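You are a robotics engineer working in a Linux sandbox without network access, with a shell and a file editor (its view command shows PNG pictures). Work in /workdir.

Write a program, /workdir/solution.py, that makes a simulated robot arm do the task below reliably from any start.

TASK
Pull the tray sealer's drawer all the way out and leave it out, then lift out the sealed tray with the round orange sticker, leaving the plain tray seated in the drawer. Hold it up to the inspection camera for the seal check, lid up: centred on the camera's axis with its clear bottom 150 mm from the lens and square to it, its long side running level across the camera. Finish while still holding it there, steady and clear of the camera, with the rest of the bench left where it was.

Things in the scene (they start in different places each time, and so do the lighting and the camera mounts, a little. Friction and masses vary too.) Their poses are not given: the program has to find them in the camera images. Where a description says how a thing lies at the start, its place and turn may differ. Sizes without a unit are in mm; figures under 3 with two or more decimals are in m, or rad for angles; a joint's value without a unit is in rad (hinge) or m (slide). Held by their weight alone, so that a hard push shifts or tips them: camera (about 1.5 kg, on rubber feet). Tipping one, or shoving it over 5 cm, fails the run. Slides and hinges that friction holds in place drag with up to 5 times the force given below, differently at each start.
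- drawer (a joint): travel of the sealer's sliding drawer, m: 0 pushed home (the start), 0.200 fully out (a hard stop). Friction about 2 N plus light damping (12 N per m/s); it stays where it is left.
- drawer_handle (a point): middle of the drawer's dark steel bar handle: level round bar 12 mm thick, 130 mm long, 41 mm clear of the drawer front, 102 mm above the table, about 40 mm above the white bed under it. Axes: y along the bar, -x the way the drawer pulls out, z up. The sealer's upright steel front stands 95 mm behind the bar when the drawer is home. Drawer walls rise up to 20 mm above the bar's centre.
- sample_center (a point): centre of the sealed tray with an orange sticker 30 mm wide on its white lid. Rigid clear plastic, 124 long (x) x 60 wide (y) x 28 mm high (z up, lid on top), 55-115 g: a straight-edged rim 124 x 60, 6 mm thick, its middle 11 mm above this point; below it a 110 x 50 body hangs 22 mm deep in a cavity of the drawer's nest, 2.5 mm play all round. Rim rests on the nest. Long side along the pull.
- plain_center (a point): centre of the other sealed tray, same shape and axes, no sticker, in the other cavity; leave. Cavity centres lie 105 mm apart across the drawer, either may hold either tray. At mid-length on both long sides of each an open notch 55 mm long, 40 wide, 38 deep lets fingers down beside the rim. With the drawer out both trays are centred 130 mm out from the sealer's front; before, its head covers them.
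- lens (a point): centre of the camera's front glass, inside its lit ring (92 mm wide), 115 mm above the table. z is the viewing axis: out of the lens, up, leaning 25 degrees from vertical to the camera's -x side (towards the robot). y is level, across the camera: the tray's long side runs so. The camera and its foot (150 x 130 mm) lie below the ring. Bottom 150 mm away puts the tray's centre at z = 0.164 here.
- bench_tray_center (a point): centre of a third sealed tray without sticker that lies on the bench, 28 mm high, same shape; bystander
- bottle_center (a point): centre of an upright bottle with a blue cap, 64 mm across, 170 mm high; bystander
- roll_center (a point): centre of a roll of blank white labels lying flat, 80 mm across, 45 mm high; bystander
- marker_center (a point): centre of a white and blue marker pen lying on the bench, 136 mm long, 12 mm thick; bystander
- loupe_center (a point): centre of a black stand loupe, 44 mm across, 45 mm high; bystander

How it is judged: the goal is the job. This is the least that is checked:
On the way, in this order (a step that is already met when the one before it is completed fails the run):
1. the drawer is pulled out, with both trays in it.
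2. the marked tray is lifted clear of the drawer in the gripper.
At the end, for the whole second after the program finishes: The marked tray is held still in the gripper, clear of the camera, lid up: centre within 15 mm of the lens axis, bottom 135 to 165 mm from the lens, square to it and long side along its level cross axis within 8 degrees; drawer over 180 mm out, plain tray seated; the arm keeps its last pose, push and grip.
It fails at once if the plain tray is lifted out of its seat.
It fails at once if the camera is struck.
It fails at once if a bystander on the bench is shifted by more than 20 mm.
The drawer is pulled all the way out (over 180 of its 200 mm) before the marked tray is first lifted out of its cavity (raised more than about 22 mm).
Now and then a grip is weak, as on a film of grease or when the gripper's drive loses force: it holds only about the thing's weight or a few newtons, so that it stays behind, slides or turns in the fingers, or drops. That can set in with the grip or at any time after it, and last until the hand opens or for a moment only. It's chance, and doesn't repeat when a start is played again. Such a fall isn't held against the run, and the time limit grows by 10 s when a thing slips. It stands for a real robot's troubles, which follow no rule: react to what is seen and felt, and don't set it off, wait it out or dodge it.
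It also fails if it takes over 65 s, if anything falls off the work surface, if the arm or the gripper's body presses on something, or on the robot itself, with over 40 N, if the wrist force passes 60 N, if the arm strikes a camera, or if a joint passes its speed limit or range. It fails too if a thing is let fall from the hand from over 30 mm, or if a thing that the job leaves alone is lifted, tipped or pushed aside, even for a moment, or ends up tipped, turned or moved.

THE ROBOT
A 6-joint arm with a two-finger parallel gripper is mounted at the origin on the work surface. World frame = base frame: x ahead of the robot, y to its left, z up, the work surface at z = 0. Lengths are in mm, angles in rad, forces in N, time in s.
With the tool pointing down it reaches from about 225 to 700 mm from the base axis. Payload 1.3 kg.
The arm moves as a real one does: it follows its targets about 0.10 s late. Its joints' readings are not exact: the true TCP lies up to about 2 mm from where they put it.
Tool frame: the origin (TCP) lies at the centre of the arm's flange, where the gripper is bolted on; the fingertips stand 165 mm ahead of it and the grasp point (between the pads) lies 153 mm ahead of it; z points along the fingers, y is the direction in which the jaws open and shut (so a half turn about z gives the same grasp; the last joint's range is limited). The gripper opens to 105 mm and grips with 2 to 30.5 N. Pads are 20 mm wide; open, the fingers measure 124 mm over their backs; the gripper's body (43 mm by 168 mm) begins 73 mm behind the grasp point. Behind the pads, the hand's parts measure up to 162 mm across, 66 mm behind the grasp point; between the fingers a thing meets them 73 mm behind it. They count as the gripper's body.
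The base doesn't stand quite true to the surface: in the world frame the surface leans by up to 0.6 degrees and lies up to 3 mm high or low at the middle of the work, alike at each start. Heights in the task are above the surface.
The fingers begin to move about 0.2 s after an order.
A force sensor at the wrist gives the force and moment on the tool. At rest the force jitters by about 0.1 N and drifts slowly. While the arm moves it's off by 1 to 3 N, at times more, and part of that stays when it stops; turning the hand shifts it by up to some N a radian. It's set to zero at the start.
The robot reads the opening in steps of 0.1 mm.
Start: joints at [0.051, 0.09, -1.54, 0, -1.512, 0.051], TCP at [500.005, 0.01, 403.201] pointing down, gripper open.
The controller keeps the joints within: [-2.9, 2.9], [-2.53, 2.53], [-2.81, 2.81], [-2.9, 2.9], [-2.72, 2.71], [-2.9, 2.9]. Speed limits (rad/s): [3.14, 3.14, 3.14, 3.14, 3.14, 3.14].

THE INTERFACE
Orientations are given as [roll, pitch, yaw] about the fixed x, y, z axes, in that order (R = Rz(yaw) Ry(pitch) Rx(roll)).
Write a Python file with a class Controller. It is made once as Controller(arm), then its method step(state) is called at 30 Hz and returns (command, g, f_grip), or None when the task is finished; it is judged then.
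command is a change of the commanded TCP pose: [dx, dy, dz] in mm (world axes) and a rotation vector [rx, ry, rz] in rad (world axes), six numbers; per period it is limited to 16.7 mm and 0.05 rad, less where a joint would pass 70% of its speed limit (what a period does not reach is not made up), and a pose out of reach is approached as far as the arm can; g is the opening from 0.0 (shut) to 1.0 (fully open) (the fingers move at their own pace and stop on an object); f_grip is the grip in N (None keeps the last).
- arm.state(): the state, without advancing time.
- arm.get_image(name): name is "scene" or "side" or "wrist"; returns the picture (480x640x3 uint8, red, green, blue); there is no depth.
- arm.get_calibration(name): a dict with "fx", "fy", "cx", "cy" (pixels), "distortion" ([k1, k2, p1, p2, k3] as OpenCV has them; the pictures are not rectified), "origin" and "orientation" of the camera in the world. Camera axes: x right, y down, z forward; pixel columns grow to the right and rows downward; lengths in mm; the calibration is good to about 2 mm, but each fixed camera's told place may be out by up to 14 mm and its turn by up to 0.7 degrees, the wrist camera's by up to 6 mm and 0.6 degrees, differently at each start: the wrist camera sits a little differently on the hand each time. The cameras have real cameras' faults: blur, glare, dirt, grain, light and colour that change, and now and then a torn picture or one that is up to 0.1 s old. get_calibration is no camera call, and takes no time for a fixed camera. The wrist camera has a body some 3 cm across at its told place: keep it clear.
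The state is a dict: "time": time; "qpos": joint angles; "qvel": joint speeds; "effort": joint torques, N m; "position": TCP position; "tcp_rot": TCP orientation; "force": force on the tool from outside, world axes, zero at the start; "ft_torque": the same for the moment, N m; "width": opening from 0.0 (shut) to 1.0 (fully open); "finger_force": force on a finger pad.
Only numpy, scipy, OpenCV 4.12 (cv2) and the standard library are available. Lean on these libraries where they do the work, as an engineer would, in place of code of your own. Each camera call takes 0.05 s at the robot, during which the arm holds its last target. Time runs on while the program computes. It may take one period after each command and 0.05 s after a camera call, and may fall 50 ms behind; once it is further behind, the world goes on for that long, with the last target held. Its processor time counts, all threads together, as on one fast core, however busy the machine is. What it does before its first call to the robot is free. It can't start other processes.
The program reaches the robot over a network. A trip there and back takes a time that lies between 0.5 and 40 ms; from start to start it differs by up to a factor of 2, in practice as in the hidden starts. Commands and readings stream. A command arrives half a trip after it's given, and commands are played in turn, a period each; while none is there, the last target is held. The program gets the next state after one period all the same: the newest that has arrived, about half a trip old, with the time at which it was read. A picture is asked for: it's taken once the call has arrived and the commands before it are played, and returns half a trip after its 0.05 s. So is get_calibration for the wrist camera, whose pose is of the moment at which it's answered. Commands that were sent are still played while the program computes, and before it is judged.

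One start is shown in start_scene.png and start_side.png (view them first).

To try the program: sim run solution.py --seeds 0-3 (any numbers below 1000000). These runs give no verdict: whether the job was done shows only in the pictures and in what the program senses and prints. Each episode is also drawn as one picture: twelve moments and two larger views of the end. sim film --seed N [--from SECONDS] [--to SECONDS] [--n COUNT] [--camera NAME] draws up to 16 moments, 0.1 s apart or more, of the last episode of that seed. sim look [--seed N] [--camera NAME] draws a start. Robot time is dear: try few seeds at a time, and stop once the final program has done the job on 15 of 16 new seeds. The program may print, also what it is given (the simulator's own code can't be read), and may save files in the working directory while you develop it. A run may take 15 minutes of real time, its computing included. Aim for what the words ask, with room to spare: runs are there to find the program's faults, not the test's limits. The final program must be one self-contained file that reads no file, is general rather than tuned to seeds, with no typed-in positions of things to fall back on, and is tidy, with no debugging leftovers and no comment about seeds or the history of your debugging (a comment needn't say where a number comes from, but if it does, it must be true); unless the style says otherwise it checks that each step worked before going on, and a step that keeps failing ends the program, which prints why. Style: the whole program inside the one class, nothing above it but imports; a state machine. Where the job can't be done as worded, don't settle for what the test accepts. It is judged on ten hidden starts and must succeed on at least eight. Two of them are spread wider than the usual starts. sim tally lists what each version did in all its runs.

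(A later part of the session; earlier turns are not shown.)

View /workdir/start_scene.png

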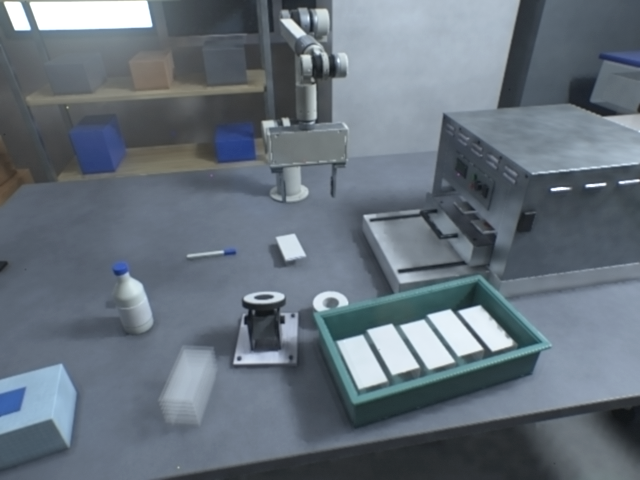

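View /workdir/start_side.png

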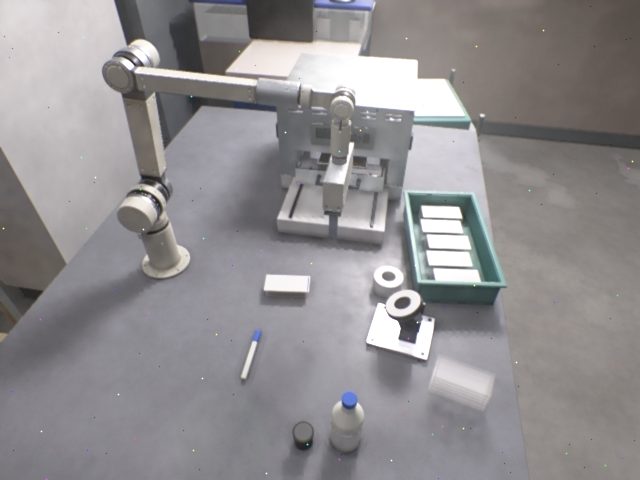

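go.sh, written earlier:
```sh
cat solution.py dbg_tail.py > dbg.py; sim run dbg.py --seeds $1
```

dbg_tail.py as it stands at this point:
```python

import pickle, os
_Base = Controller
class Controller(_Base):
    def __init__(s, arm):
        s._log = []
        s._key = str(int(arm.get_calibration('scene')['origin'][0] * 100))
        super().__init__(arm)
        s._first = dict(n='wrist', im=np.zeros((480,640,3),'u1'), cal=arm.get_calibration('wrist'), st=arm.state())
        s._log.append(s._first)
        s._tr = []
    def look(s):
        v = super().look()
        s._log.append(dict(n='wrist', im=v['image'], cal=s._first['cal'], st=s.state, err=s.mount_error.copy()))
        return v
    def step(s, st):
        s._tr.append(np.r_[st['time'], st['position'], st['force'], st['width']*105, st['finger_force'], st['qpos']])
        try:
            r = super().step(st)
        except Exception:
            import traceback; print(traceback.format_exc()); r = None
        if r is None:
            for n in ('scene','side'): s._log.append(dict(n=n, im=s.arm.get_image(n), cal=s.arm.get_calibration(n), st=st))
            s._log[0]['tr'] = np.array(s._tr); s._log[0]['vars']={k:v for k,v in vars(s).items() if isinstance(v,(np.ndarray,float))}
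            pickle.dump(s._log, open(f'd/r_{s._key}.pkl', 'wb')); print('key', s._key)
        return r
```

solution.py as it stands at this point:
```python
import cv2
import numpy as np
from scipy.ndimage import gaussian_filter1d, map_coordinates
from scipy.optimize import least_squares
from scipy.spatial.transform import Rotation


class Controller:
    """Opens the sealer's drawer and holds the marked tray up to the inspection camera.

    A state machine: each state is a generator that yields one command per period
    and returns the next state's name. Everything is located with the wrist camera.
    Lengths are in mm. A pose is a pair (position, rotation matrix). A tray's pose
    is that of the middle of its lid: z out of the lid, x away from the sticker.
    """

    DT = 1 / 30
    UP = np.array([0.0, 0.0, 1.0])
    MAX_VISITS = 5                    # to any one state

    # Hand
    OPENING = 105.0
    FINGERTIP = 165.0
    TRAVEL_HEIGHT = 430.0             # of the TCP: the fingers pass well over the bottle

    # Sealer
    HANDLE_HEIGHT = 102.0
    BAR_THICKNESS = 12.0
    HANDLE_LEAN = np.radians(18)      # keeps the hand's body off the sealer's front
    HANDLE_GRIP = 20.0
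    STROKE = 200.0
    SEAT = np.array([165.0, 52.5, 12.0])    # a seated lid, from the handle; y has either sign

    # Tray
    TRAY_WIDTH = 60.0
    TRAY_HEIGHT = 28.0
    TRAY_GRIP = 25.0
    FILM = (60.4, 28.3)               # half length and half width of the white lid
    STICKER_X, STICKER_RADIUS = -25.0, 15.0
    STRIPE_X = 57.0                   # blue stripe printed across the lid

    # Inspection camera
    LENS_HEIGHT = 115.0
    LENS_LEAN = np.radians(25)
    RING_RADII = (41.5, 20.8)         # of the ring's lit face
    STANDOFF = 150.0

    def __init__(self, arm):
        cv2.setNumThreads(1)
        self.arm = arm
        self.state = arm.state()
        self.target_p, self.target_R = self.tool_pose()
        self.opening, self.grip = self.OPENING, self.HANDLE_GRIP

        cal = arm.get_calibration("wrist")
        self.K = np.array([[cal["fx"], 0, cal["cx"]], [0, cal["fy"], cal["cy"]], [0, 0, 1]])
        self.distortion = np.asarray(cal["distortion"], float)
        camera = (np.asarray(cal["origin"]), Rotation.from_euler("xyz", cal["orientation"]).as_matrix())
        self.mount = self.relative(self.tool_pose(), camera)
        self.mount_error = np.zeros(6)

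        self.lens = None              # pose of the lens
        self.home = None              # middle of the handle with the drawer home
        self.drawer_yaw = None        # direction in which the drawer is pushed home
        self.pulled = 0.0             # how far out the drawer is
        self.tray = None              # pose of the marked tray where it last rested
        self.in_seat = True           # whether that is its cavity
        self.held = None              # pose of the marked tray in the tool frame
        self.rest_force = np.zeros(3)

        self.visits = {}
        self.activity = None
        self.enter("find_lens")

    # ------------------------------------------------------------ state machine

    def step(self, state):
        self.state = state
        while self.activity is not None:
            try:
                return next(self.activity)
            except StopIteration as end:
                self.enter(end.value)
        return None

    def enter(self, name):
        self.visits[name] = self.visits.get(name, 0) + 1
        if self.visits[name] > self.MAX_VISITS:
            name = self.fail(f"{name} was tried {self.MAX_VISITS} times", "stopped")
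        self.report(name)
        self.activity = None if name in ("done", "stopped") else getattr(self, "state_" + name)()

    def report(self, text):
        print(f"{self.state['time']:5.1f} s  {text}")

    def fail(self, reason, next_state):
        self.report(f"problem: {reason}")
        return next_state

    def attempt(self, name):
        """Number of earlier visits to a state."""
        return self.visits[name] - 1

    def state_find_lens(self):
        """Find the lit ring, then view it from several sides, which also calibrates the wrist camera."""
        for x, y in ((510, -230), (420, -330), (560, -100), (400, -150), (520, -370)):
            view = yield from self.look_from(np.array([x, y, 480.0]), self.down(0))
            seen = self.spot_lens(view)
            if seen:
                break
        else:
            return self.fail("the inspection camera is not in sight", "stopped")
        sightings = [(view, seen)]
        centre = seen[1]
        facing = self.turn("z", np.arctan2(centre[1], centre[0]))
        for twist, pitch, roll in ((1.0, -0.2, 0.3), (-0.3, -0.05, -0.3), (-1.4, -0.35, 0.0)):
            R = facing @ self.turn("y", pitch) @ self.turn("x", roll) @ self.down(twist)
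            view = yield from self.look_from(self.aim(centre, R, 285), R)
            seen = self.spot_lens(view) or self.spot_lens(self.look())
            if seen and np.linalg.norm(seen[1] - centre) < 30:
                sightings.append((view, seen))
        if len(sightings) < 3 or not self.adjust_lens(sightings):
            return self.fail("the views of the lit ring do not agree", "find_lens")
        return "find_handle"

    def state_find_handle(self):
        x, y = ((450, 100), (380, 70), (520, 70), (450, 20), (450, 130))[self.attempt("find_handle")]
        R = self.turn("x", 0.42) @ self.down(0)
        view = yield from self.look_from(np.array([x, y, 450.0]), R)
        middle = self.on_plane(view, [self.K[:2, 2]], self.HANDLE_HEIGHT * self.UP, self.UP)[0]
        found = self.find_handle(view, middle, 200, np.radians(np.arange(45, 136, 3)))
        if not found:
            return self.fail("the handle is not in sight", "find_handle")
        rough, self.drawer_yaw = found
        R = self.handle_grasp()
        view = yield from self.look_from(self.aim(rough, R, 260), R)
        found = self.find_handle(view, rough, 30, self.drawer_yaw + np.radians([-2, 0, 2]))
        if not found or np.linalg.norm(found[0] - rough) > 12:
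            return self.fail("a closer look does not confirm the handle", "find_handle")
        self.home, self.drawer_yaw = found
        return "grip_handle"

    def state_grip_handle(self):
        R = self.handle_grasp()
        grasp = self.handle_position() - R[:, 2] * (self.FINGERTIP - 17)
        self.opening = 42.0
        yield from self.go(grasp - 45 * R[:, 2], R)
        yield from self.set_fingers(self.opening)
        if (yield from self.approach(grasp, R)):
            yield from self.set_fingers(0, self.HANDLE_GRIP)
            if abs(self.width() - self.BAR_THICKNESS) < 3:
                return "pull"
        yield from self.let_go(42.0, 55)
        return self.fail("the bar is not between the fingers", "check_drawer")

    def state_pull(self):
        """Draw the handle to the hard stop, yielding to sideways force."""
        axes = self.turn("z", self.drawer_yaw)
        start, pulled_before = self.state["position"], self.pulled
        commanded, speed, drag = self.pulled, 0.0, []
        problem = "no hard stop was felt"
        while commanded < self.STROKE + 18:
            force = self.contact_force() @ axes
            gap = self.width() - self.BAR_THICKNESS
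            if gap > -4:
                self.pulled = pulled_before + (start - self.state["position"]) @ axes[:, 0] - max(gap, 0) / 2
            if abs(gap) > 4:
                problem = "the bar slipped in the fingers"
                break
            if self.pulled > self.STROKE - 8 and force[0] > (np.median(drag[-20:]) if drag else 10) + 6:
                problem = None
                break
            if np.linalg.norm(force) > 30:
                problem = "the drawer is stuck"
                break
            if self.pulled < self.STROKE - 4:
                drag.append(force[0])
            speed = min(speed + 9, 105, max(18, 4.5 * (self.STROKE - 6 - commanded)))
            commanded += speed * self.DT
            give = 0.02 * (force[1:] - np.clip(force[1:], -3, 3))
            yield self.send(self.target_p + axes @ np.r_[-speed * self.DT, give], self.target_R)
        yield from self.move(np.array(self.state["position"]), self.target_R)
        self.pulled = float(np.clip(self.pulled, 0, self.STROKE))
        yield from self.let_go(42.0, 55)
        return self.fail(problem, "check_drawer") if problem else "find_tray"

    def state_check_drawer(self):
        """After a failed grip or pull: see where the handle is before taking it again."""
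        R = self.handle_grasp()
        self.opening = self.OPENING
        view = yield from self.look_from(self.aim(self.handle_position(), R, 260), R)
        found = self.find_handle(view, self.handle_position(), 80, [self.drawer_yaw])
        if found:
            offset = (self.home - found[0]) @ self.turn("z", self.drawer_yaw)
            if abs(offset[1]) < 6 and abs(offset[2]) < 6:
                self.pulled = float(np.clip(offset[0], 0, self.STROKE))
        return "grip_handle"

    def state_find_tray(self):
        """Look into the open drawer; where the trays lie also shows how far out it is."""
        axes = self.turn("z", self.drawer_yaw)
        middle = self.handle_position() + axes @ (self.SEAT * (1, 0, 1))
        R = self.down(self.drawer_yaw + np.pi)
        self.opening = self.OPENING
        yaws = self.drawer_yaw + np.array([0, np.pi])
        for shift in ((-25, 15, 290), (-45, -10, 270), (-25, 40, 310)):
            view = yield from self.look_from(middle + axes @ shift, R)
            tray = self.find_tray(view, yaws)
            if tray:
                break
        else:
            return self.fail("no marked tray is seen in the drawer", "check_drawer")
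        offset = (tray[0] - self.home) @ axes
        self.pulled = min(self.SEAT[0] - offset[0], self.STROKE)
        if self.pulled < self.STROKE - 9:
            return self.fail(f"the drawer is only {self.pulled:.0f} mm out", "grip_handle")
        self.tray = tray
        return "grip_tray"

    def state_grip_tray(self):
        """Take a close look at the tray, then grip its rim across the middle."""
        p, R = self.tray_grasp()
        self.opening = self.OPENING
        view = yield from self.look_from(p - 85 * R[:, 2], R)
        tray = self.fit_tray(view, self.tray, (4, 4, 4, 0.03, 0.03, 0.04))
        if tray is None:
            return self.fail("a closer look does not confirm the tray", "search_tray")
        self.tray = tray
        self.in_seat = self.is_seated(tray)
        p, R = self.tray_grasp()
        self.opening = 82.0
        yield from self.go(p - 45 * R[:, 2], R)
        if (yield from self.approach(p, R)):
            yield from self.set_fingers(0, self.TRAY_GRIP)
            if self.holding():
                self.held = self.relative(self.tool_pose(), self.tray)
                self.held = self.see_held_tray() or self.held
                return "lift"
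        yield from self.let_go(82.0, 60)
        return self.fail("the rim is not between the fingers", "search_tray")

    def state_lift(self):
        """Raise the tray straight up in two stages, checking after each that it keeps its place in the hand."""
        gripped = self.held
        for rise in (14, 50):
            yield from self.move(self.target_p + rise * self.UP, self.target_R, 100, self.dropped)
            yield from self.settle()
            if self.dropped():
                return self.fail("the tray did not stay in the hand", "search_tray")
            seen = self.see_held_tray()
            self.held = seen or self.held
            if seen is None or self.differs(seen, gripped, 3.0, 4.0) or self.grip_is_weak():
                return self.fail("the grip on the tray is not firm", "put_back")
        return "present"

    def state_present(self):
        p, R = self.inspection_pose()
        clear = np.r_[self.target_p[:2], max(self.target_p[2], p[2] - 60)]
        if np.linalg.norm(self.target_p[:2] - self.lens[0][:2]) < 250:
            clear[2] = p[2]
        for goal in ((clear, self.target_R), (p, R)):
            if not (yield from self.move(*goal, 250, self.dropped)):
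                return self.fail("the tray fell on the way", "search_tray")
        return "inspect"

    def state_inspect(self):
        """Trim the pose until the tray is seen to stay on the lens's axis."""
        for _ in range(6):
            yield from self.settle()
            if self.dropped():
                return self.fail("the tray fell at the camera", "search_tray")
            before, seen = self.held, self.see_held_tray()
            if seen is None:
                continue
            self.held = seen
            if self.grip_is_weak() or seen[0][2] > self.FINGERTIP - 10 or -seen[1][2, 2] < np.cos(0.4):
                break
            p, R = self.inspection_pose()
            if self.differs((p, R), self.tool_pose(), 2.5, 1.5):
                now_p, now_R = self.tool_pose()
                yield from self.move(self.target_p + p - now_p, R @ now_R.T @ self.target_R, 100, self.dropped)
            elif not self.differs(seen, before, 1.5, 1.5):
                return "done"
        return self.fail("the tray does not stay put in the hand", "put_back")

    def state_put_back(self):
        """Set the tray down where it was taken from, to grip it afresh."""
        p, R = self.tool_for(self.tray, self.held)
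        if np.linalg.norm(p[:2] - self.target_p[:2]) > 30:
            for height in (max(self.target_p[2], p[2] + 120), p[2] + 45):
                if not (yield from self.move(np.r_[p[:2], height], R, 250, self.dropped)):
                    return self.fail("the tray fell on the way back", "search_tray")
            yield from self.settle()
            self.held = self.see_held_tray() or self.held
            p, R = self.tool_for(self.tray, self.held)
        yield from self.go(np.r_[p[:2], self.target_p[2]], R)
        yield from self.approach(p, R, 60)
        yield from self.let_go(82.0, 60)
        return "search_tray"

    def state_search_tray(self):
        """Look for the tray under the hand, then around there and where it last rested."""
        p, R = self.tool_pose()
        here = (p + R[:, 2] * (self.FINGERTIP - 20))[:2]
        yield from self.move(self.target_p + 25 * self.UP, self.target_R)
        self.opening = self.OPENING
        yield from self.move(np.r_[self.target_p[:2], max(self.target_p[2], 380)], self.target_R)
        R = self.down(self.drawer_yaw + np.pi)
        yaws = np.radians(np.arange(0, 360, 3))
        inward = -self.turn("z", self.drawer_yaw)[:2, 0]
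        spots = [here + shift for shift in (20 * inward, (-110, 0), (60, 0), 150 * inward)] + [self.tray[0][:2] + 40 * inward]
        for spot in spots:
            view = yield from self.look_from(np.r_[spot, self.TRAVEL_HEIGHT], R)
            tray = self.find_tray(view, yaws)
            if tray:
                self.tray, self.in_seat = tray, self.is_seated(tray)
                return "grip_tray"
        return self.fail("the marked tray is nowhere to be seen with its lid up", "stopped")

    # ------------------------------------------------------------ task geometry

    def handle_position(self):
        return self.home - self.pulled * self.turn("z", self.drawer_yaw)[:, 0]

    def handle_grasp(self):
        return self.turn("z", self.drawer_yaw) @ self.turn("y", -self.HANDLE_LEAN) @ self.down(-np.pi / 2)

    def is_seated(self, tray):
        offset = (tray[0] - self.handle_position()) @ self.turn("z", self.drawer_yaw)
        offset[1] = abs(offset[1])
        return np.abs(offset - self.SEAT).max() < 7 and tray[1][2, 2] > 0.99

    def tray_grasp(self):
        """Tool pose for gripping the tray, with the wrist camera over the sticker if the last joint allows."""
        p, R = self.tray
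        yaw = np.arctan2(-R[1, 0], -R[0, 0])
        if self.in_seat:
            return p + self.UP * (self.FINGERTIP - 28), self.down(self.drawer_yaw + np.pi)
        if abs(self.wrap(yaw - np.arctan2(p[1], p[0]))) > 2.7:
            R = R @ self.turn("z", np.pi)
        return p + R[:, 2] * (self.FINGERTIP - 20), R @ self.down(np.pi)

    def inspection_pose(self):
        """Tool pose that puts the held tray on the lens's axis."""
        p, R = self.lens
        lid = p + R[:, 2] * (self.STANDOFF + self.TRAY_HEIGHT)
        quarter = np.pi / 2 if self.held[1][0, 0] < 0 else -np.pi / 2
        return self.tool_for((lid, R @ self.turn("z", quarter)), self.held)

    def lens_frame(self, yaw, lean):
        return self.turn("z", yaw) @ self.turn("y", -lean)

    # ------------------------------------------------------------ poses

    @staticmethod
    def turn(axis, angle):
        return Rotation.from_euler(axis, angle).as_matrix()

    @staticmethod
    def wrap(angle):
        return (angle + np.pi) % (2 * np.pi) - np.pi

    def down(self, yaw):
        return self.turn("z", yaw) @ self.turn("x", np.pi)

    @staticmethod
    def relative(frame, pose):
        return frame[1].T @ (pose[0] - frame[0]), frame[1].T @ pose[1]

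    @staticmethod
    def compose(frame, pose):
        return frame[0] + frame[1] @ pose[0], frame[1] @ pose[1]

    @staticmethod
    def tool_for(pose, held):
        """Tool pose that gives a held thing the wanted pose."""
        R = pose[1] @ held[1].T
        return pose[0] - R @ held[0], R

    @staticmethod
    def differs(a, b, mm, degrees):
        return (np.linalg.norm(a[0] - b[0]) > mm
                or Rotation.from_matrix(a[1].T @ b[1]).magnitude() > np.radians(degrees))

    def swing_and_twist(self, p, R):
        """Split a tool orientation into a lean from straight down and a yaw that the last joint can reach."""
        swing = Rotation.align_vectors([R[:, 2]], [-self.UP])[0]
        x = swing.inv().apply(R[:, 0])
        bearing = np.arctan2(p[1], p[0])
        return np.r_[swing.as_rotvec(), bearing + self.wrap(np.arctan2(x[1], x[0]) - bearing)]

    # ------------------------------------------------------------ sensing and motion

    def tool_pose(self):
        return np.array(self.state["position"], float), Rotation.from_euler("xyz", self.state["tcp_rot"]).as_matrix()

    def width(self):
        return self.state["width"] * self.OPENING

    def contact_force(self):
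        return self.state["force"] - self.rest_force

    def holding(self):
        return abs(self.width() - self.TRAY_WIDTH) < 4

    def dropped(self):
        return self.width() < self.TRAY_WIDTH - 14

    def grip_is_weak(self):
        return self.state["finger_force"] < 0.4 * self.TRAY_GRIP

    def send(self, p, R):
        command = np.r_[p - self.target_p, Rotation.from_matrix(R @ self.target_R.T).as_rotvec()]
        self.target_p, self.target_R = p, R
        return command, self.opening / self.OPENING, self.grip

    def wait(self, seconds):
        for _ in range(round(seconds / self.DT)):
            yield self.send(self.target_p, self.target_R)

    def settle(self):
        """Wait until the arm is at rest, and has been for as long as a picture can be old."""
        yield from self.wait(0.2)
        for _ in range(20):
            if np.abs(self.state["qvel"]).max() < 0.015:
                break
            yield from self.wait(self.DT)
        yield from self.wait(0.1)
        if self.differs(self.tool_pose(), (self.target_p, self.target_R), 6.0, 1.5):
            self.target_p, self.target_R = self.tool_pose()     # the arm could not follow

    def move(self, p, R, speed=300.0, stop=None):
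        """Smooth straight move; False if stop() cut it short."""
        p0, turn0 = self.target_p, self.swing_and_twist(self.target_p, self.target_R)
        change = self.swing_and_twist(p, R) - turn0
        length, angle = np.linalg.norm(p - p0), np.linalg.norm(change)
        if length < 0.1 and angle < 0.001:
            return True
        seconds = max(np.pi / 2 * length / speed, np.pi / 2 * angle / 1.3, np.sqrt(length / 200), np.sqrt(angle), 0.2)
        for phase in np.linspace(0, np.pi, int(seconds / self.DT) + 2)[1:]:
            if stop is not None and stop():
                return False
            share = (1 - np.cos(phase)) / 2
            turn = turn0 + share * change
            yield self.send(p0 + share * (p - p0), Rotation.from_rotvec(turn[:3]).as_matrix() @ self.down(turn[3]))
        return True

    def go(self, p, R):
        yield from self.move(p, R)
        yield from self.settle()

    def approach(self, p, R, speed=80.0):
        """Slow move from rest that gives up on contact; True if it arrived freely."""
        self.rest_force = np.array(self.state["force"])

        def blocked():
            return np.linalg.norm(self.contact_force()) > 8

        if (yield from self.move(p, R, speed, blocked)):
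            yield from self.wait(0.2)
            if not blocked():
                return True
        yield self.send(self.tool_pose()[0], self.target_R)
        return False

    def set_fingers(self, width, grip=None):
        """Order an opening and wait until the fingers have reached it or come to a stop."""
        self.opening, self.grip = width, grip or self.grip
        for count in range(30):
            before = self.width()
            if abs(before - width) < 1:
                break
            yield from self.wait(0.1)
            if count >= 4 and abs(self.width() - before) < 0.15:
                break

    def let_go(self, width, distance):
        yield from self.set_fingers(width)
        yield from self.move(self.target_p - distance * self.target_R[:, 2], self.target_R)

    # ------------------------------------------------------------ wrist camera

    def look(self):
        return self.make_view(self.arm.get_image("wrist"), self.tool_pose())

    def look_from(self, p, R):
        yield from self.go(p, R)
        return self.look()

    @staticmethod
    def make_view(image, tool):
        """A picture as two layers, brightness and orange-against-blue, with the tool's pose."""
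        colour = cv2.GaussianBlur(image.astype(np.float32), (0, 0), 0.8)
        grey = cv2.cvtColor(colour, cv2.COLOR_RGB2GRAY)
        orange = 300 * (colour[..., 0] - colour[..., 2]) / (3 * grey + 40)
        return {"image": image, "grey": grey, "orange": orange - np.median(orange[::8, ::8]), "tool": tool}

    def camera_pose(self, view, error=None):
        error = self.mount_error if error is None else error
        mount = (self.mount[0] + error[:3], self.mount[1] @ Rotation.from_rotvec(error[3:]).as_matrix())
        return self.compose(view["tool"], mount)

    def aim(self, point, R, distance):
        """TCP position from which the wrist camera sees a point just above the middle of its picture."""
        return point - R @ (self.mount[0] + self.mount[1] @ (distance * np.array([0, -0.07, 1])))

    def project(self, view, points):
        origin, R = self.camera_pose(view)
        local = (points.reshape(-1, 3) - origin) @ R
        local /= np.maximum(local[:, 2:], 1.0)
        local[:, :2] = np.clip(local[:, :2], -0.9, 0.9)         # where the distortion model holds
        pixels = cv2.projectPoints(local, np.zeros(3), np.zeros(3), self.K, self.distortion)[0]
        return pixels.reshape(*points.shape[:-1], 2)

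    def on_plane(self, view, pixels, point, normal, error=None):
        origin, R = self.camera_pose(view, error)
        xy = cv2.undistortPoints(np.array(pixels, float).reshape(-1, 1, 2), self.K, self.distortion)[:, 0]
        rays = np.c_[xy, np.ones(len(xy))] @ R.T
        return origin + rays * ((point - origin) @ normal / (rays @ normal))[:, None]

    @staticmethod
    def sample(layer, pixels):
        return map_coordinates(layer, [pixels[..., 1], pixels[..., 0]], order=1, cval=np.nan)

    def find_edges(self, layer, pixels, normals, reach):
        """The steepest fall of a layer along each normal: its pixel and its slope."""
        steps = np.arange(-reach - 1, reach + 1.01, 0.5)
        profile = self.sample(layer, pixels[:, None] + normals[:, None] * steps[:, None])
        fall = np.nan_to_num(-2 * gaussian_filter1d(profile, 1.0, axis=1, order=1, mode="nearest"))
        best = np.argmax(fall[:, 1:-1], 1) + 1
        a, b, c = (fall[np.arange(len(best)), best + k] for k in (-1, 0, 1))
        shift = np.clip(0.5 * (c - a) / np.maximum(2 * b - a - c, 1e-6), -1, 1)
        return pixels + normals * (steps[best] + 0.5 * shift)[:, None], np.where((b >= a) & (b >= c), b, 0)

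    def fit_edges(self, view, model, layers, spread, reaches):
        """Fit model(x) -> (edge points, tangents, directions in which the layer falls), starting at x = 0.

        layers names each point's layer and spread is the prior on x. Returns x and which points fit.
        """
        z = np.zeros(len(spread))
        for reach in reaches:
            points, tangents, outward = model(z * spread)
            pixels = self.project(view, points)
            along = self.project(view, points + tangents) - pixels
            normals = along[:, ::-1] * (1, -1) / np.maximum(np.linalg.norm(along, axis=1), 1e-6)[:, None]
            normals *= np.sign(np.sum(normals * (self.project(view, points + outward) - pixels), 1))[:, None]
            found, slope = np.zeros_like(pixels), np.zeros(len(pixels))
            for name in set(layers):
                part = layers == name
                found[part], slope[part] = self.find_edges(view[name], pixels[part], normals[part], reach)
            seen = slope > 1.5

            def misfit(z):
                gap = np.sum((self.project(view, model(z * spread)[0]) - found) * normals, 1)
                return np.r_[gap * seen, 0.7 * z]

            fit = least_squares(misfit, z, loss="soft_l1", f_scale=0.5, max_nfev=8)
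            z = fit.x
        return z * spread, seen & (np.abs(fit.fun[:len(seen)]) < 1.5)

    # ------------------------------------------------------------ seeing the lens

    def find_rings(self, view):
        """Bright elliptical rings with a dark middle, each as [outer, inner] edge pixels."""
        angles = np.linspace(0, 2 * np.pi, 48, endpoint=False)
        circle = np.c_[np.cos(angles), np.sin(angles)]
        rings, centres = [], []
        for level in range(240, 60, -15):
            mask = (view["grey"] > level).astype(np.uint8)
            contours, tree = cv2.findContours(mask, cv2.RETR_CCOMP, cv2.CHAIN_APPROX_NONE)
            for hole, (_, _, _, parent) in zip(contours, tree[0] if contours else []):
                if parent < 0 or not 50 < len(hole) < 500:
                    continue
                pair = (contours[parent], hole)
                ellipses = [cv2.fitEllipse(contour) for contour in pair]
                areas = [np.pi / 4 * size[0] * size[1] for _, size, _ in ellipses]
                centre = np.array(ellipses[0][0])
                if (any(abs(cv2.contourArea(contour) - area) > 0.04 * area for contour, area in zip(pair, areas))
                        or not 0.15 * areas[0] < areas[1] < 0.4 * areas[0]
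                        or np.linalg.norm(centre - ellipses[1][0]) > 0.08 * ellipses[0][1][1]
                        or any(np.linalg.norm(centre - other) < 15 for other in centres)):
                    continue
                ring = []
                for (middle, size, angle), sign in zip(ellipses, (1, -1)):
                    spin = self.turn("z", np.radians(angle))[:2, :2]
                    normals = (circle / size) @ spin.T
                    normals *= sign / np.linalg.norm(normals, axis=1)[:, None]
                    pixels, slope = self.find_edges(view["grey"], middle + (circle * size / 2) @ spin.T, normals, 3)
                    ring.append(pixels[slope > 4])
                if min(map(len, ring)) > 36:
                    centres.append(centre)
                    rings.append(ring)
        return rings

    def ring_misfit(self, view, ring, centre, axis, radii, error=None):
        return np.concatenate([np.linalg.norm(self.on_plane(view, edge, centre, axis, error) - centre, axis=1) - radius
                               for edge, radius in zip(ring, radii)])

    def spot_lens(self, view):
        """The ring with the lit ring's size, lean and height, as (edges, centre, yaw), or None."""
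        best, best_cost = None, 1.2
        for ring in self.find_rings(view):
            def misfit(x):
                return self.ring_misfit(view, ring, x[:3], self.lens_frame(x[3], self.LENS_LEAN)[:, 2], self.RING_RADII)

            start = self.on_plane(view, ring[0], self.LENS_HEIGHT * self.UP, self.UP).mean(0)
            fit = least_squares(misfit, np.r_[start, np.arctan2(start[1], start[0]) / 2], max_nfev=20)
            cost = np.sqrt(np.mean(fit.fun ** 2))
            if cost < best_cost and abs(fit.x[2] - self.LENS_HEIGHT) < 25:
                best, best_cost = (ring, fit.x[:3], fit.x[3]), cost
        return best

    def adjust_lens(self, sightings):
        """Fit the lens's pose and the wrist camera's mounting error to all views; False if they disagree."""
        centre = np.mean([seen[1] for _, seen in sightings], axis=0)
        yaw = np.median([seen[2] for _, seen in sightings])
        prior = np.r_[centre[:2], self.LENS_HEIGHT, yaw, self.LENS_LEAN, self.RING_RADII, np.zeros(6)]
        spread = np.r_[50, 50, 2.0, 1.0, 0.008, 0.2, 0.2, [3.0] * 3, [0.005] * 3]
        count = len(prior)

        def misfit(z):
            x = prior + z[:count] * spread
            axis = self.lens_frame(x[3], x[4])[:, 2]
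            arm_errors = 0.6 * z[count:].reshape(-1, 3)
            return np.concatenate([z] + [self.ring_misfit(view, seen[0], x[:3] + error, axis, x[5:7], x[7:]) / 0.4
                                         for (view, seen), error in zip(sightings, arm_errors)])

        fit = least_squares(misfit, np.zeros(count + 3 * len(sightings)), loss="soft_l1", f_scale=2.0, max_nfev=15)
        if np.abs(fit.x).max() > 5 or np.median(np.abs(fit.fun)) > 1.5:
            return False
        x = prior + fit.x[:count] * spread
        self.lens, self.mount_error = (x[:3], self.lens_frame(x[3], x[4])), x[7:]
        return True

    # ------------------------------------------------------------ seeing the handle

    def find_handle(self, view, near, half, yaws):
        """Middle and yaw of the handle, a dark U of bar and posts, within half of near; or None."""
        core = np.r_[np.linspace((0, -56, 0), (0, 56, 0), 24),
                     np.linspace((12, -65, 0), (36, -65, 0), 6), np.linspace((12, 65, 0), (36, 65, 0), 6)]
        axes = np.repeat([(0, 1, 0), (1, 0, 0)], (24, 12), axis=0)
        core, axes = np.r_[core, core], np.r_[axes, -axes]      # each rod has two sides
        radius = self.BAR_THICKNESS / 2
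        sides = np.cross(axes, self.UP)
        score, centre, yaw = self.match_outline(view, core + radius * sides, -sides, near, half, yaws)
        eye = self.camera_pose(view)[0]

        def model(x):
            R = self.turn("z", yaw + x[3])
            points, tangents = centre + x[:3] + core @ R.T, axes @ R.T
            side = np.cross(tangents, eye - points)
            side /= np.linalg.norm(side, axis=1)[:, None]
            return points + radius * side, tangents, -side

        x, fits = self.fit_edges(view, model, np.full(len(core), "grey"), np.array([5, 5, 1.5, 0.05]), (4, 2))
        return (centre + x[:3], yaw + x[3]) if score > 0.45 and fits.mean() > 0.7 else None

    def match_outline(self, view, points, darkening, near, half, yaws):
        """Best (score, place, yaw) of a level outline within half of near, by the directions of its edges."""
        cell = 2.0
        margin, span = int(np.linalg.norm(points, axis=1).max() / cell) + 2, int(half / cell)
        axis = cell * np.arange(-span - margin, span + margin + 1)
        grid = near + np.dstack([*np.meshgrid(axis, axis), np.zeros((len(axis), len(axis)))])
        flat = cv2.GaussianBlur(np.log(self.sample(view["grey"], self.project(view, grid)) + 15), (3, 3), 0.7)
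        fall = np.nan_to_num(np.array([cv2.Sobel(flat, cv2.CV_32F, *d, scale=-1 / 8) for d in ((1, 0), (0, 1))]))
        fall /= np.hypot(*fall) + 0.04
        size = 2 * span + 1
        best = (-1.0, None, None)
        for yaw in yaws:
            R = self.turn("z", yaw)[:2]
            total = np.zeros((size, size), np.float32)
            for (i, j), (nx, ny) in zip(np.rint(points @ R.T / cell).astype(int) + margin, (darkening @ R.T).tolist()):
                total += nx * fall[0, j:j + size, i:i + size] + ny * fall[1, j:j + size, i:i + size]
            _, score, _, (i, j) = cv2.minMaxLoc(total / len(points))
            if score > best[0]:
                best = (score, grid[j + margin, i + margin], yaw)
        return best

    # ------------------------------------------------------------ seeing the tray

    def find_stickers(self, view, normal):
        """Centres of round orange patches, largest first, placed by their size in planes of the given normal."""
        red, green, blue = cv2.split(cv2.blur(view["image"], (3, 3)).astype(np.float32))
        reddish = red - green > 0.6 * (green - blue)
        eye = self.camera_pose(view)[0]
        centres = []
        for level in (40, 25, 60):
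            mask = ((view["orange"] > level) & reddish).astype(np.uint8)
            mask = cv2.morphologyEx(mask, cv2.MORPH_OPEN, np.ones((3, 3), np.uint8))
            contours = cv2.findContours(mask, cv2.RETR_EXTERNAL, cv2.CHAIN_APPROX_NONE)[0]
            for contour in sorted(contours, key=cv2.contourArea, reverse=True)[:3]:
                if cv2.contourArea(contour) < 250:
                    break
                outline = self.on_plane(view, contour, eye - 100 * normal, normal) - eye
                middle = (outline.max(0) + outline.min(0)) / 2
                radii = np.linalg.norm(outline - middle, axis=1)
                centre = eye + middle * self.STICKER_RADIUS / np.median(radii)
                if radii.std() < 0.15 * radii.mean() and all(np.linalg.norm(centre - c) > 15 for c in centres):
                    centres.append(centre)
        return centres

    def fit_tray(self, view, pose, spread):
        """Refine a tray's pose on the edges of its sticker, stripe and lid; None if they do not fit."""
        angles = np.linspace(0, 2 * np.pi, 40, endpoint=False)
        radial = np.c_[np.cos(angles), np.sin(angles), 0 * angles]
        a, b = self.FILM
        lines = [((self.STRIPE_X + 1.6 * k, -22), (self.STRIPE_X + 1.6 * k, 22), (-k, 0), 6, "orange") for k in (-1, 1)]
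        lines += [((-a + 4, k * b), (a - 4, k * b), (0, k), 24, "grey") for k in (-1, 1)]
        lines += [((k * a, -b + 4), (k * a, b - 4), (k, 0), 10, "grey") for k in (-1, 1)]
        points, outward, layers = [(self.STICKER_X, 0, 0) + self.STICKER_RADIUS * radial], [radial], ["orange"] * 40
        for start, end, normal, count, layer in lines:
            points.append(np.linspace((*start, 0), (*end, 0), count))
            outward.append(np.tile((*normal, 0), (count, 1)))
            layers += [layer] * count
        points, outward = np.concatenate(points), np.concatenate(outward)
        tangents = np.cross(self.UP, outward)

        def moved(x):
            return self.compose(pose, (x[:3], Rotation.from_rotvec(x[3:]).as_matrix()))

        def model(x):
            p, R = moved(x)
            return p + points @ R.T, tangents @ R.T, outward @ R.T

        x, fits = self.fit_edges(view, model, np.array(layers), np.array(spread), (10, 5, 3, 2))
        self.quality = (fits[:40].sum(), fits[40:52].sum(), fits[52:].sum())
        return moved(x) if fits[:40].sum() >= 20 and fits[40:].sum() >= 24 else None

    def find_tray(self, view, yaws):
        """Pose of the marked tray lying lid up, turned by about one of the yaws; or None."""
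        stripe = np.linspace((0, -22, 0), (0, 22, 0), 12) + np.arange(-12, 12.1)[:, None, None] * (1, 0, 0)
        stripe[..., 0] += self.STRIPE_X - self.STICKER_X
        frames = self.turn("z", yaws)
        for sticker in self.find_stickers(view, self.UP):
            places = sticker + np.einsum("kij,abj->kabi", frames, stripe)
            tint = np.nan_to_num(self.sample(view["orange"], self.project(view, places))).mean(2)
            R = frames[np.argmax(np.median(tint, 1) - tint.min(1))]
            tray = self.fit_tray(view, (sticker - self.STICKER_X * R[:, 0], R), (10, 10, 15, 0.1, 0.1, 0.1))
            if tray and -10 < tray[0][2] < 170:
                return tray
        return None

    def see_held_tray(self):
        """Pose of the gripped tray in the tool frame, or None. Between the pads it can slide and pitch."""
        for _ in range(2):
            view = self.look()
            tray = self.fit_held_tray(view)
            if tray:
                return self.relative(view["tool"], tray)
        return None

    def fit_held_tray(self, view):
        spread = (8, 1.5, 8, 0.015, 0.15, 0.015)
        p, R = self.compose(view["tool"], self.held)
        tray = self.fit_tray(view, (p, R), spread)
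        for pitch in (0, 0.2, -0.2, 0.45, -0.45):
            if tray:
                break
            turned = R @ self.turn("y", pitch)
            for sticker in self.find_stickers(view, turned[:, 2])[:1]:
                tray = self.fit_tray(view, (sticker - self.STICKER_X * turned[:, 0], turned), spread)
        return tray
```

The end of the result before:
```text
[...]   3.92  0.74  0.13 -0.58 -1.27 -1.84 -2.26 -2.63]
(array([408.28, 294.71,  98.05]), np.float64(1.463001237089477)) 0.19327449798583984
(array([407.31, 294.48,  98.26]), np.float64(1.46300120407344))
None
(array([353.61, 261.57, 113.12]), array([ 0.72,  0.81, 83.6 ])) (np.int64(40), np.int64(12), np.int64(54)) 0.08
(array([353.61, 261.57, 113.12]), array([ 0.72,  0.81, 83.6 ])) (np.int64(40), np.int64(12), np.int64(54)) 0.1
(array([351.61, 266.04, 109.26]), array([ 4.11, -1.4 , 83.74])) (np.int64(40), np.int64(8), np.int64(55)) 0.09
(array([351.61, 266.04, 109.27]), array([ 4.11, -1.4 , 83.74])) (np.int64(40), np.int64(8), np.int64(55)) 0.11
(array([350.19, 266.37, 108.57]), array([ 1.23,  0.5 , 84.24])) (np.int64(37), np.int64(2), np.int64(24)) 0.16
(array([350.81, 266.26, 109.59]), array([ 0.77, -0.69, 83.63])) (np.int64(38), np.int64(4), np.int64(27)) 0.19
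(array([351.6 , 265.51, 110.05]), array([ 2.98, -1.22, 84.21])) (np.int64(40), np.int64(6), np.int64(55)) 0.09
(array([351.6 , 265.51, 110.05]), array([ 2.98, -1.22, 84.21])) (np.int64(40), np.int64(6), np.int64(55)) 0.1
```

```bash
cd /workdir; python3 - <<'E'
s=open('solution.py').read()
s=s.replace("FILM = (60.4, 28.3) ","FILM = (60.0, 28.0) ")
s=s.replace("""        tray = self.fit_tray(view, self.tray, (4, 4, 4, 0.03, 0.03, 0.04))
""","""        tray = self.fit_tray(view, self.tray, (4, 4, 4, 0.02, 0.02, 0.04))
""")
s=s.replace("tray = self.find_tray(view, yaws)\n            if tray:\n                break","tray = self.find_tray(view, yaws, 0.005)\n            if tray:\n                break")
s=s.replace("tray = self.find_tray(view, yaws)\n","tray = self.find_tray(view, yaws, 0.1)\n")
s=s.replace('''def find_tray(self, view, yaws):
        """Pose of the marked tray lying lid up, turned by about one of the yaws; or None."""''','''def find_tray(self, view, yaws, tilt):
        """Pose of the marked tray lying lid up, level within about tilt and turned by about one of the yaws; or None."""''')
s=s.replace("(10, 10, 15, 0.1, 0.1, 0.1))","(10, 10, 15, tilt, tilt, 0.1))")
open('solution.py','w').write(s)
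s=open('dbg_tail.py').read()
s=s.replace("    def step(s, st):","""    def _f(s,t): return t and (t[0].round(1).tolist(), Rotation.from_matrix(t[1]).as_euler('xyz',degrees=True).round(1).tolist())
    def see_held_tray(s):
        r = super().see_held_tray(); print('   held', s._f(r), [int(q) for q in s.quality], 'w %.1f ff %.1f'%(s.width(), s.state['finger_force'])); return r
    def enter(s, name):
        if name=='grip_handle': print('   lens', s._f(s.lens), s.mount_error[:3].round(1), 'home', s.home.round(1), round(np.degrees(s.drawer_yaw),1))
        if name in ('grip_tray','lift'): print('   tray', s._f(s.tray), 'pulled %.1f'%s.pulled, s.in_seat)
        super().enter(name)
    def step(s, st):""")
open('dbg_tail.py','w').write(s)
E
rm d/r_*; sh go.sh 1-4
```

```text
seed 1: ran (56.8 s, 0.91 s of it while the program computed)
  peaks (forces smoothed over 0.04 s; joint_speed as a share of its limit): {'wrist_N': 16.81, 'joint_speed': 0.55}
  printed:
      0.0 s  find_lens
      7.1 s  find_handle
       lens ([608.8, -164.2, 112.8], [0.0, -25.0, 10.5]) [1.  3.9 1.8] home [465.8 284.9  99.2] 96.1
     11.2 s  grip_handle
     13.8 s  pull
     18.4 s  find_tray
       tray ([522.7, 255.6, 111.7], [0.1, -0.3, 96.4]) pulled 200.0 True
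     20.7 s  grip_tray
       held ([0.6, -0.3, 135.8], [177.8, -1.9, 179.0]) [31, 0, 29] w 58.8 ff 25.0
       tray ([522.5, 255.5, 111.0], [0.1, -0.6, 96.3]) pulled 200.0 True
     24.2 s  lift
       held ([1.0, -0.1, 136.5], [-178.6, -5.1, 179.0]) [31, 0, 27] w 58.8 ff 25.0
     24.9 s  problem: the grip on the tray is not firm
     24.9 s  put_back
     27.3 s  search_tray
       tray ([523.8, 257.7, 110.7], [0.5, -1.1, 96.0]) pulled 200.0 True
     29.1 s  grip_tray
       held ([-0.0, -0.2, 137.1], [-179.9, 1.7, -179.6]) [40, 0, 35] w 58.8 ff 25.0
       tray ([523.4, 257.3, 111.0], [0.4, -0.8, 96.0]) pulled 200.0 True
     32.6 s  lift
       held ([2.3, -1.6, 134.2], [-175.1, -3.9, -179.7]) [23, 0, 34] w 59.1 ff 4.9
     33.4 s  problem: the grip on the tray is not firm
     33.4 s  put_back
     35.9 s  search_tray
       tray ([524.2, 258.0, 110.9], [0.6, -0.9, 96.3]) pulled 200.0 True
     37.7 s  grip_tray
       held ([0.6, -0.5, 135.1], [177.6, -0.7, 179.5]) [25, 0, 25] w 58.8 ff 25.0
       tray ([523.8, 257.7, 111.0], [0.4, -0.8, 96.3]) pulled 200.0 True
     41.2 s  lift
       held ([1.5, -1.4, 136.7], [177.6, -8.7, -178.9]) [26, 0, 30] w 59.1 ff 2.7
     41.9 s  problem: the grip on the tray is not firm
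     41.9 s  put_back
     44.3 s  search_tray
       tray ([522.9, 255.3, 122.2], [0.3, -12.5, 97.4]) pulled 200.0 False
     45.9 s  grip_tray
       held ([-0.1, 0.1, 145.7], [179.9, -0.2, 179.9]) [40, 0, 44] w 59.7 ff 25.0
       tray ([522.5, 255.7, 122.5], [0.3, -11.5, 97.4]) pulled 200.0 False
     49.4 s  lift
       held ([-0.2, 0.1, 145.8], [-179.9, -0.1, 179.9]) [40, 0, 43] w 59.7 ff 25.0
       held ([-0.3, 0.0, 146.1], [-179.3, 0.0, -180.0]) [40, 0, 48] w 59.7 ff 25.0
     51.2 s  present
     54.3 s  inspect
       held ([0.2, -0.2, 145.3], [-177.0, -2.8, -179.8]) [40, 0, 40] w 59.7 ff 25.0
       held ([0.3, -0.2, 145.2], [-176.5, -3.0, -179.8]) [39, 0, 40] w 59.7 ff 25.0
     55.3 s  done
    key 136709
seed 2: ran (66.23 s, 1.23 s of it while the program computed)
  peaks (forces smoothed over 0.04 s; joint_speed as a share of its limit): {'wrist_N': 18.38, 'joint_speed': 0.57}
  printed:
      0.0 s  find_lens
      7.3 s  find_handle
       lens ([479.5, -335.6, 112.3], [0.0, -25.1, -7.2]) [ 2.5 -0.9  0.3] home [407.7 294.3  98.8] 83.8
     11.9 s  grip_handle
     14.6 s  pull
     18.9 s  find_tray
       tray ([352.1, 264.5, 113.2], [0.9, -0.1, 84.2]) pulled 200.0 True
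     21.2 s  grip_tray
       held ([-0.0, -0.5, 137.4], [-174.3, -0.6, 179.9]) [33, 0, 41] w 58.8 ff 25.0
       tray ([351.6, 264.7, 111.6], [4.5, -0.6, 84.3]) pulled 200.0 True
     24.7 s  lift
       held ([2.3, -1.9, 133.3], [-174.9, -0.5, 180.0]) [20, 0, 39] w 58.8 ff 25.0
     25.4 s  problem: the grip on the tray is not firm
     25.4 s  put_back
     27.7 s  search_tray
       tray ([351.6, 267.9, 113.0], [3.5, 0.4, 84.4]) pulled 200.0 True
     29.4 s  grip_tray
       held ([-0.1, -0.3, 138.2], [-174.1, -0.9, 179.4]) [33, 0, 43] w 58.9 ff 27.9
       tray ([351.3, 268.1, 112.3], [3.9, -0.6, 84.6]) pulled 200.0 True
     32.9 s  lift
       held ([2.4, -2.2, 133.5], [-173.4, 0.2, 180.0]) [20, 0, 43] w 58.9 ff 27.9
     33.6 s  problem: the grip on the tray is not firm
     33.6 s  put_back
     35.9 s  search_tray
       tray ([351.2, 270.0, 121.8], [2.8, 5.1, 84.4]) pulled 200.0 False
     37.6 s  grip_tray
       held ([0.8, -1.6, 136.9], [-178.6, -5.6, 180.0]) [25, 0, 27] w 58.8 ff 30.1
       tray ([350.4, 272.1, 112.3], [5.5, -0.4, 84.3]) pulled 200.0 True
     41.4 s  lift
       held ([-0.2, -0.4, 137.9], [-174.2, -1.0, 179.4]) [32, 0, 43] w 58.8 ff 30.1
     42.2 s  problem: the grip on the tray is not firm
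     42.2 s  put_back
     44.5 s  search_tray
       tray ([351.1, 270.6, 120.3], [2.7, 4.3, 84.7]) pulled 200.0 False
     46.1 s  grip_tray
       held ([1.6, -1.7, 141.9], [-179.9, -0.6, -179.5]) [22, 0, 48] w 59.4 ff 25.0
       tray ([350.3, 272.5, 112.0], [5.5, -0.8, 84.3]) pulled 200.0 False
     49.7 s  lift
       held ([1.8, -1.9, 145.1], [177.7, -11.0, -178.5]) [21, 0, 33] w 59.4 ff 25.0
     50.4 s  problem: the grip on the tray is not firm
     50.4 s  put_back
     52.8 s  search_tray
       tray ([351.0, 275.6, 123.6], [4.4, -13.8, 84.4]) pulled 200.0 False
     54.4 s  grip_tray
       held ([0.2, -0.8, 144.2], [-177.9, 2.3, -178.2]) [31, 0, 37] w 59.5 ff 25.0
       tray ([350.8, 276.2, 123.5], [4.4, -12.0, 84.5]) pulled 200.0 False
     58.0 s  lift
       held ([0.1, -0.8, 144.5], [-178.2, 4.3, -178.2]) [31, 0, 30] w 59.5 ff 25.0
       held ([-0.2, -0.2, 145.8], [178.2, 1.9, -179.3]) [40, 0, 42] w 59.5 ff 25.0
     59.8 s  present
     63.8 s  inspect
       held ([-0.0, -0.3, 146.2], [175.3, -0.7, -179.2]) [40, 0, 46] w 59.5 ff 25.0
       held ([-0.1, -0.2, 146.3], [175.3, -0.4, -179.1]) [40, 0, 41] w 59.5 ff 25.0
     64.8 s  done
    key 137767
seed 3: ran (65.65 s, 1.08 s of it while the program computed)
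  peaks (forces smoothed over 0.04 s; joint_speed as a share of its limit): {'wrist_N': 40.17, 'joint_speed': 0.54}
  printed:
      0.0 s  find_lens
      7.0 s  find_handle
       lens ([538.3, -257.3, 112.8], [0.0, -25.0, -20.2]) [-1.2 -0.1  3.8] home [495.6 307.8  98.6] 90.8
     11.2 s  grip_handle
     13.8 s  pull
     18.3 s  find_tray
       tray ([443.8, 271.4, 111.6], [0.1, -0.7, 91.2]) pulled 200.0 True
     20.7 s  grip_tray
       held ([0.5, -0.2, 136.1], [-175.2, 0.0, -179.6]) [31, 0, 28] w 58.8 ff 25.0
       tray ([443.3, 271.2, 110.9], [-0.1, -1.4, 91.0]) pulled 200.0 True
     24.2 s  lift
       held ([2.7, -1.6, 132.4], [-173.2, 0.6, -179.9]) [20, 0, 41] w 58.8 ff 25.0
     24.8 s  problem: the grip on the tray is not firm
     24.8 s  put_back
     27.1 s  search_tray
       tray ([444.3, 274.3, 110.6], [0.5, -2.2, 91.3]) pulled 200.0 True
     28.9 s  grip_tray
       held ([0.2, 0.3, 136.5], [-179.5, 4.0, 179.5]) [40, 0, 35] w 58.8 ff 25.0
       tray ([443.7, 273.6, 111.1], [0.6, -2.1, 91.2]) pulled 200.0 True
     32.5 s  lift
       held ([0.3, 0.4, 136.5], [-179.9, 3.9, 179.4]) [40, 0, 27] w 58.8 ff 25.0
       held ([2.5, 0.1, 134.5], [175.8, -4.3, 179.3]) [24, 0, 27] w 58.8 ff 25.0
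     34.9 s  problem: the grip on the tray is not firm
     34.9 s  put_back
     38.2 s  search_tray
       tray ([443.4, 275.8, 122.8], [0.3, -15.3, 90.7]) pulled 200.0 False
     39.9 s  grip_tray
       held ([0.3, 0.3, 144.7], [-179.9, 1.9, 179.8]) [40, 0, 35] w 59.7 ff 25.0
       tray ([443.0, 276.4, 122.8], [-0.0, -12.5, 90.6]) pulled 200.0 False
     43.4 s  lift
       held ([2.7, -0.4, 139.4], [175.3, 5.9, -179.1]) [22, 0, 32] w 59.7 ff 25.0
     44.0 s  problem: the grip on the tray is not firm
     44.0 s  put_back
     46.5 s  search_tray
       tray ([443.5, 279.0, 123.4], [0.5, -16.1, 92.1]) pulled 200.0 False
     48.1 s  grip_tray
       held ([0.6, -0.3, 142.5], [-178.9, 7.5, -178.6]) [33, 0, 27] w 59.7 ff 25.0
       tray ([442.9, 279.7, 123.2], [-0.1, -13.0, 92.3]) pulled 200.0 False
     51.6 s  lift
       held ([2.6, -0.4, 139.4], [175.5, 6.2, -178.9]) [24, 0, 29] w 59.7 ff 25.0
     52.2 s  problem: the grip on the tray is not firm
     52.2 s  put_back
     54.5 s  search_tray
       tray ([443.7, 281.1, 123.7], [0.3, -17.1, 93.2]) pulled 200.0 False
     56.0 s  grip_tray
       held ([0.6, -0.3, 142.7], [-179.3, 6.9, -178.5]) [29, 0, 26] w 59.7 ff 25.0
       tray ([442.9, 281.9, 123.4], [-0.5, -13.6, 93.8]) pulled 200.0 False
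     59.5 s  lift
       held ([2.3, -0.5, 140.6], [172.9, 2.4, -178.6]) [26, 0, 40] w 59.7 ff 25.0
     60.3 s  problem: the grip on the tray is not firm
     60.3 s  put_back
     62.6 s  search_tray
       tray ([444.0, 284.4, 127.7], [4.4, -17.5, 94.5]) pulled 200.0 False
     64.2 s  problem: grip_tray was tried 5 times
     64.2 s  stopped
    key 137950
seed 4: stopped at 65.00 s: out of time (65.0 s, 0.48 s of it while the program computed)
  peaks (forces smoothed over 0.04 s; joint_speed as a share of its limit): {'wrist_N': 19.99, 'joint_speed': 0.56}
  printed:
      0.0 s  find_lens
     10.1 s  find_handle
       lens ([651.8, -190.0, 112.0], [0.0, -24.7, 8.4]) [-1.4  0.1 -3.7] home [427.7 318.4  99.5] 84.1
     14.2 s  grip_handle
     16.8 s  pull
     21.2 s  find_tray
       tray ([476.0, 279.0, 111.5], [0.1, -0.6, 84.2]) pulled 199.2 True
     23.6 s  grip_tray
       held ([1.3, 0.0, 136.8], [-175.5, -6.2, 178.4]) [30, 0, 30] w 58.8 ff 25.0
       tray ([475.7, 278.5, 111.1], [0.1, -0.7, 84.3]) pulled 199.2 True
     27.1 s  lift
       held ([1.9, 0.0, 135.1], [-177.0, -5.6, 177.9]) [26, 0, 26] w 58.9 ff 17.2
       held ([0.2, 0.3, 136.9], [-176.9, 3.6, 179.4]) [40, 0, 36] w 58.9 ff 17.2
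     28.9 s  problem: the grip on the tray is not firm
     28.9 s  put_back
     32.6 s  search_tray
       tray ([477.3, 279.3, 110.6], [0.2, -1.3, 84.0]) pulled 199.2 True
     34.3 s  grip_tray
       held ([0.6, 0.0, 136.5], [-172.9, -0.7, -180.0]) [29, 0, 39] w 58.8 ff 25.0
       tray ([476.9, 278.6, 111.0], [0.1, -0.8, 84.0]) pulled 199.2 True
     37.8 s  lift
       held ([1.4, -0.3, 136.5], [-174.9, -6.5, 178.8]) [30, 0, 28] w 58.8 ff 25.0
     38.5 s  problem: the grip on the tray is not firm
     38.5 s  put_back
     40.7 s  search_tray
       tray ([476.8, 280.8, 110.6], [0.4, -1.3, 82.1]) pulled 199.2 True
     42.5 s  grip_tray
       held ([1.5, -1.3, 135.8], [179.8, -7.1, -177.9]) [23, 0, 28] w 58.9 ff 24.8
       tray ([476.4, 280.0, 110.9], [0.3, -0.8, 82.2]) pulled 199.2 True
     46.0 s  lift
       held ([0.3, 0.3, 136.3], [-178.0, 3.9, -178.4]) [39, 0, 35] w 58.9 ff 24.8
     46.6 s  problem: the grip on the tray is not firm
     46.6 s  put_back
     49.1 s  search_tray
       tray ([478.5, 281.9, 110.5], [0.2, -1.4, 83.9]) pulled 199.2 True
     50.9 s  grip_tray
       held ([0.6, 0.0, 136.3], [-172.7, -0.7, -180.0]) [29, 0, 39] w 58.8 ff 25.0
       tray ([478.2, 281.2, 110.9], [0.1, -0.8, 83.9]) pulled 199.2 True
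     54.4 s  lift
       held ([3.0, -1.8, 131.8], [-171.2, -1.0, 179.9]) [20, 0, 36] w 58.8 ff 25.0
     55.0 s  problem: the grip on the tray is not firm
     55.0 s  put_back
     57.3 s  search_tray
       tray ([476.9, 282.7, 110.6], [0.3, -1.3, 84.8]) pulled 199.2 True
     59.1 s  grip_tray
       held ([1.5, -0.2, 136.5], [-176.0, -6.5, 178.2]) [25, 0, 28] w 58.8 ff 25.0
       tray ([476.5, 281.9, 110.9], [0.2, -0.8, 84.8]) pulled 199.2 True
     62.6 s  lift
       held ([1.4, 0.1, 136.6], [-175.0, -6.0, 177.8]) [29, 0, 28] w 58.8 ff 25.0
       held ([0.2, 0.3, 136.9], [-176.0, 2.8, 178.9]) [40, 0, 34] w 58.8 ff 25.0
     64.4 s  problem: the grip on the tray is not firm
     64.4 s  put_back
seed 1 drawn, picture: /workdir/pics/film_9_1.png
seed 2 drawn, picture: /workdir/pics/film_9_2.png
seed 3 drawn, picture: /workdir/pics/film_9_3.png
seed 4 drawn, picture: /workdir/pics/film_9_4.png
4 run
```

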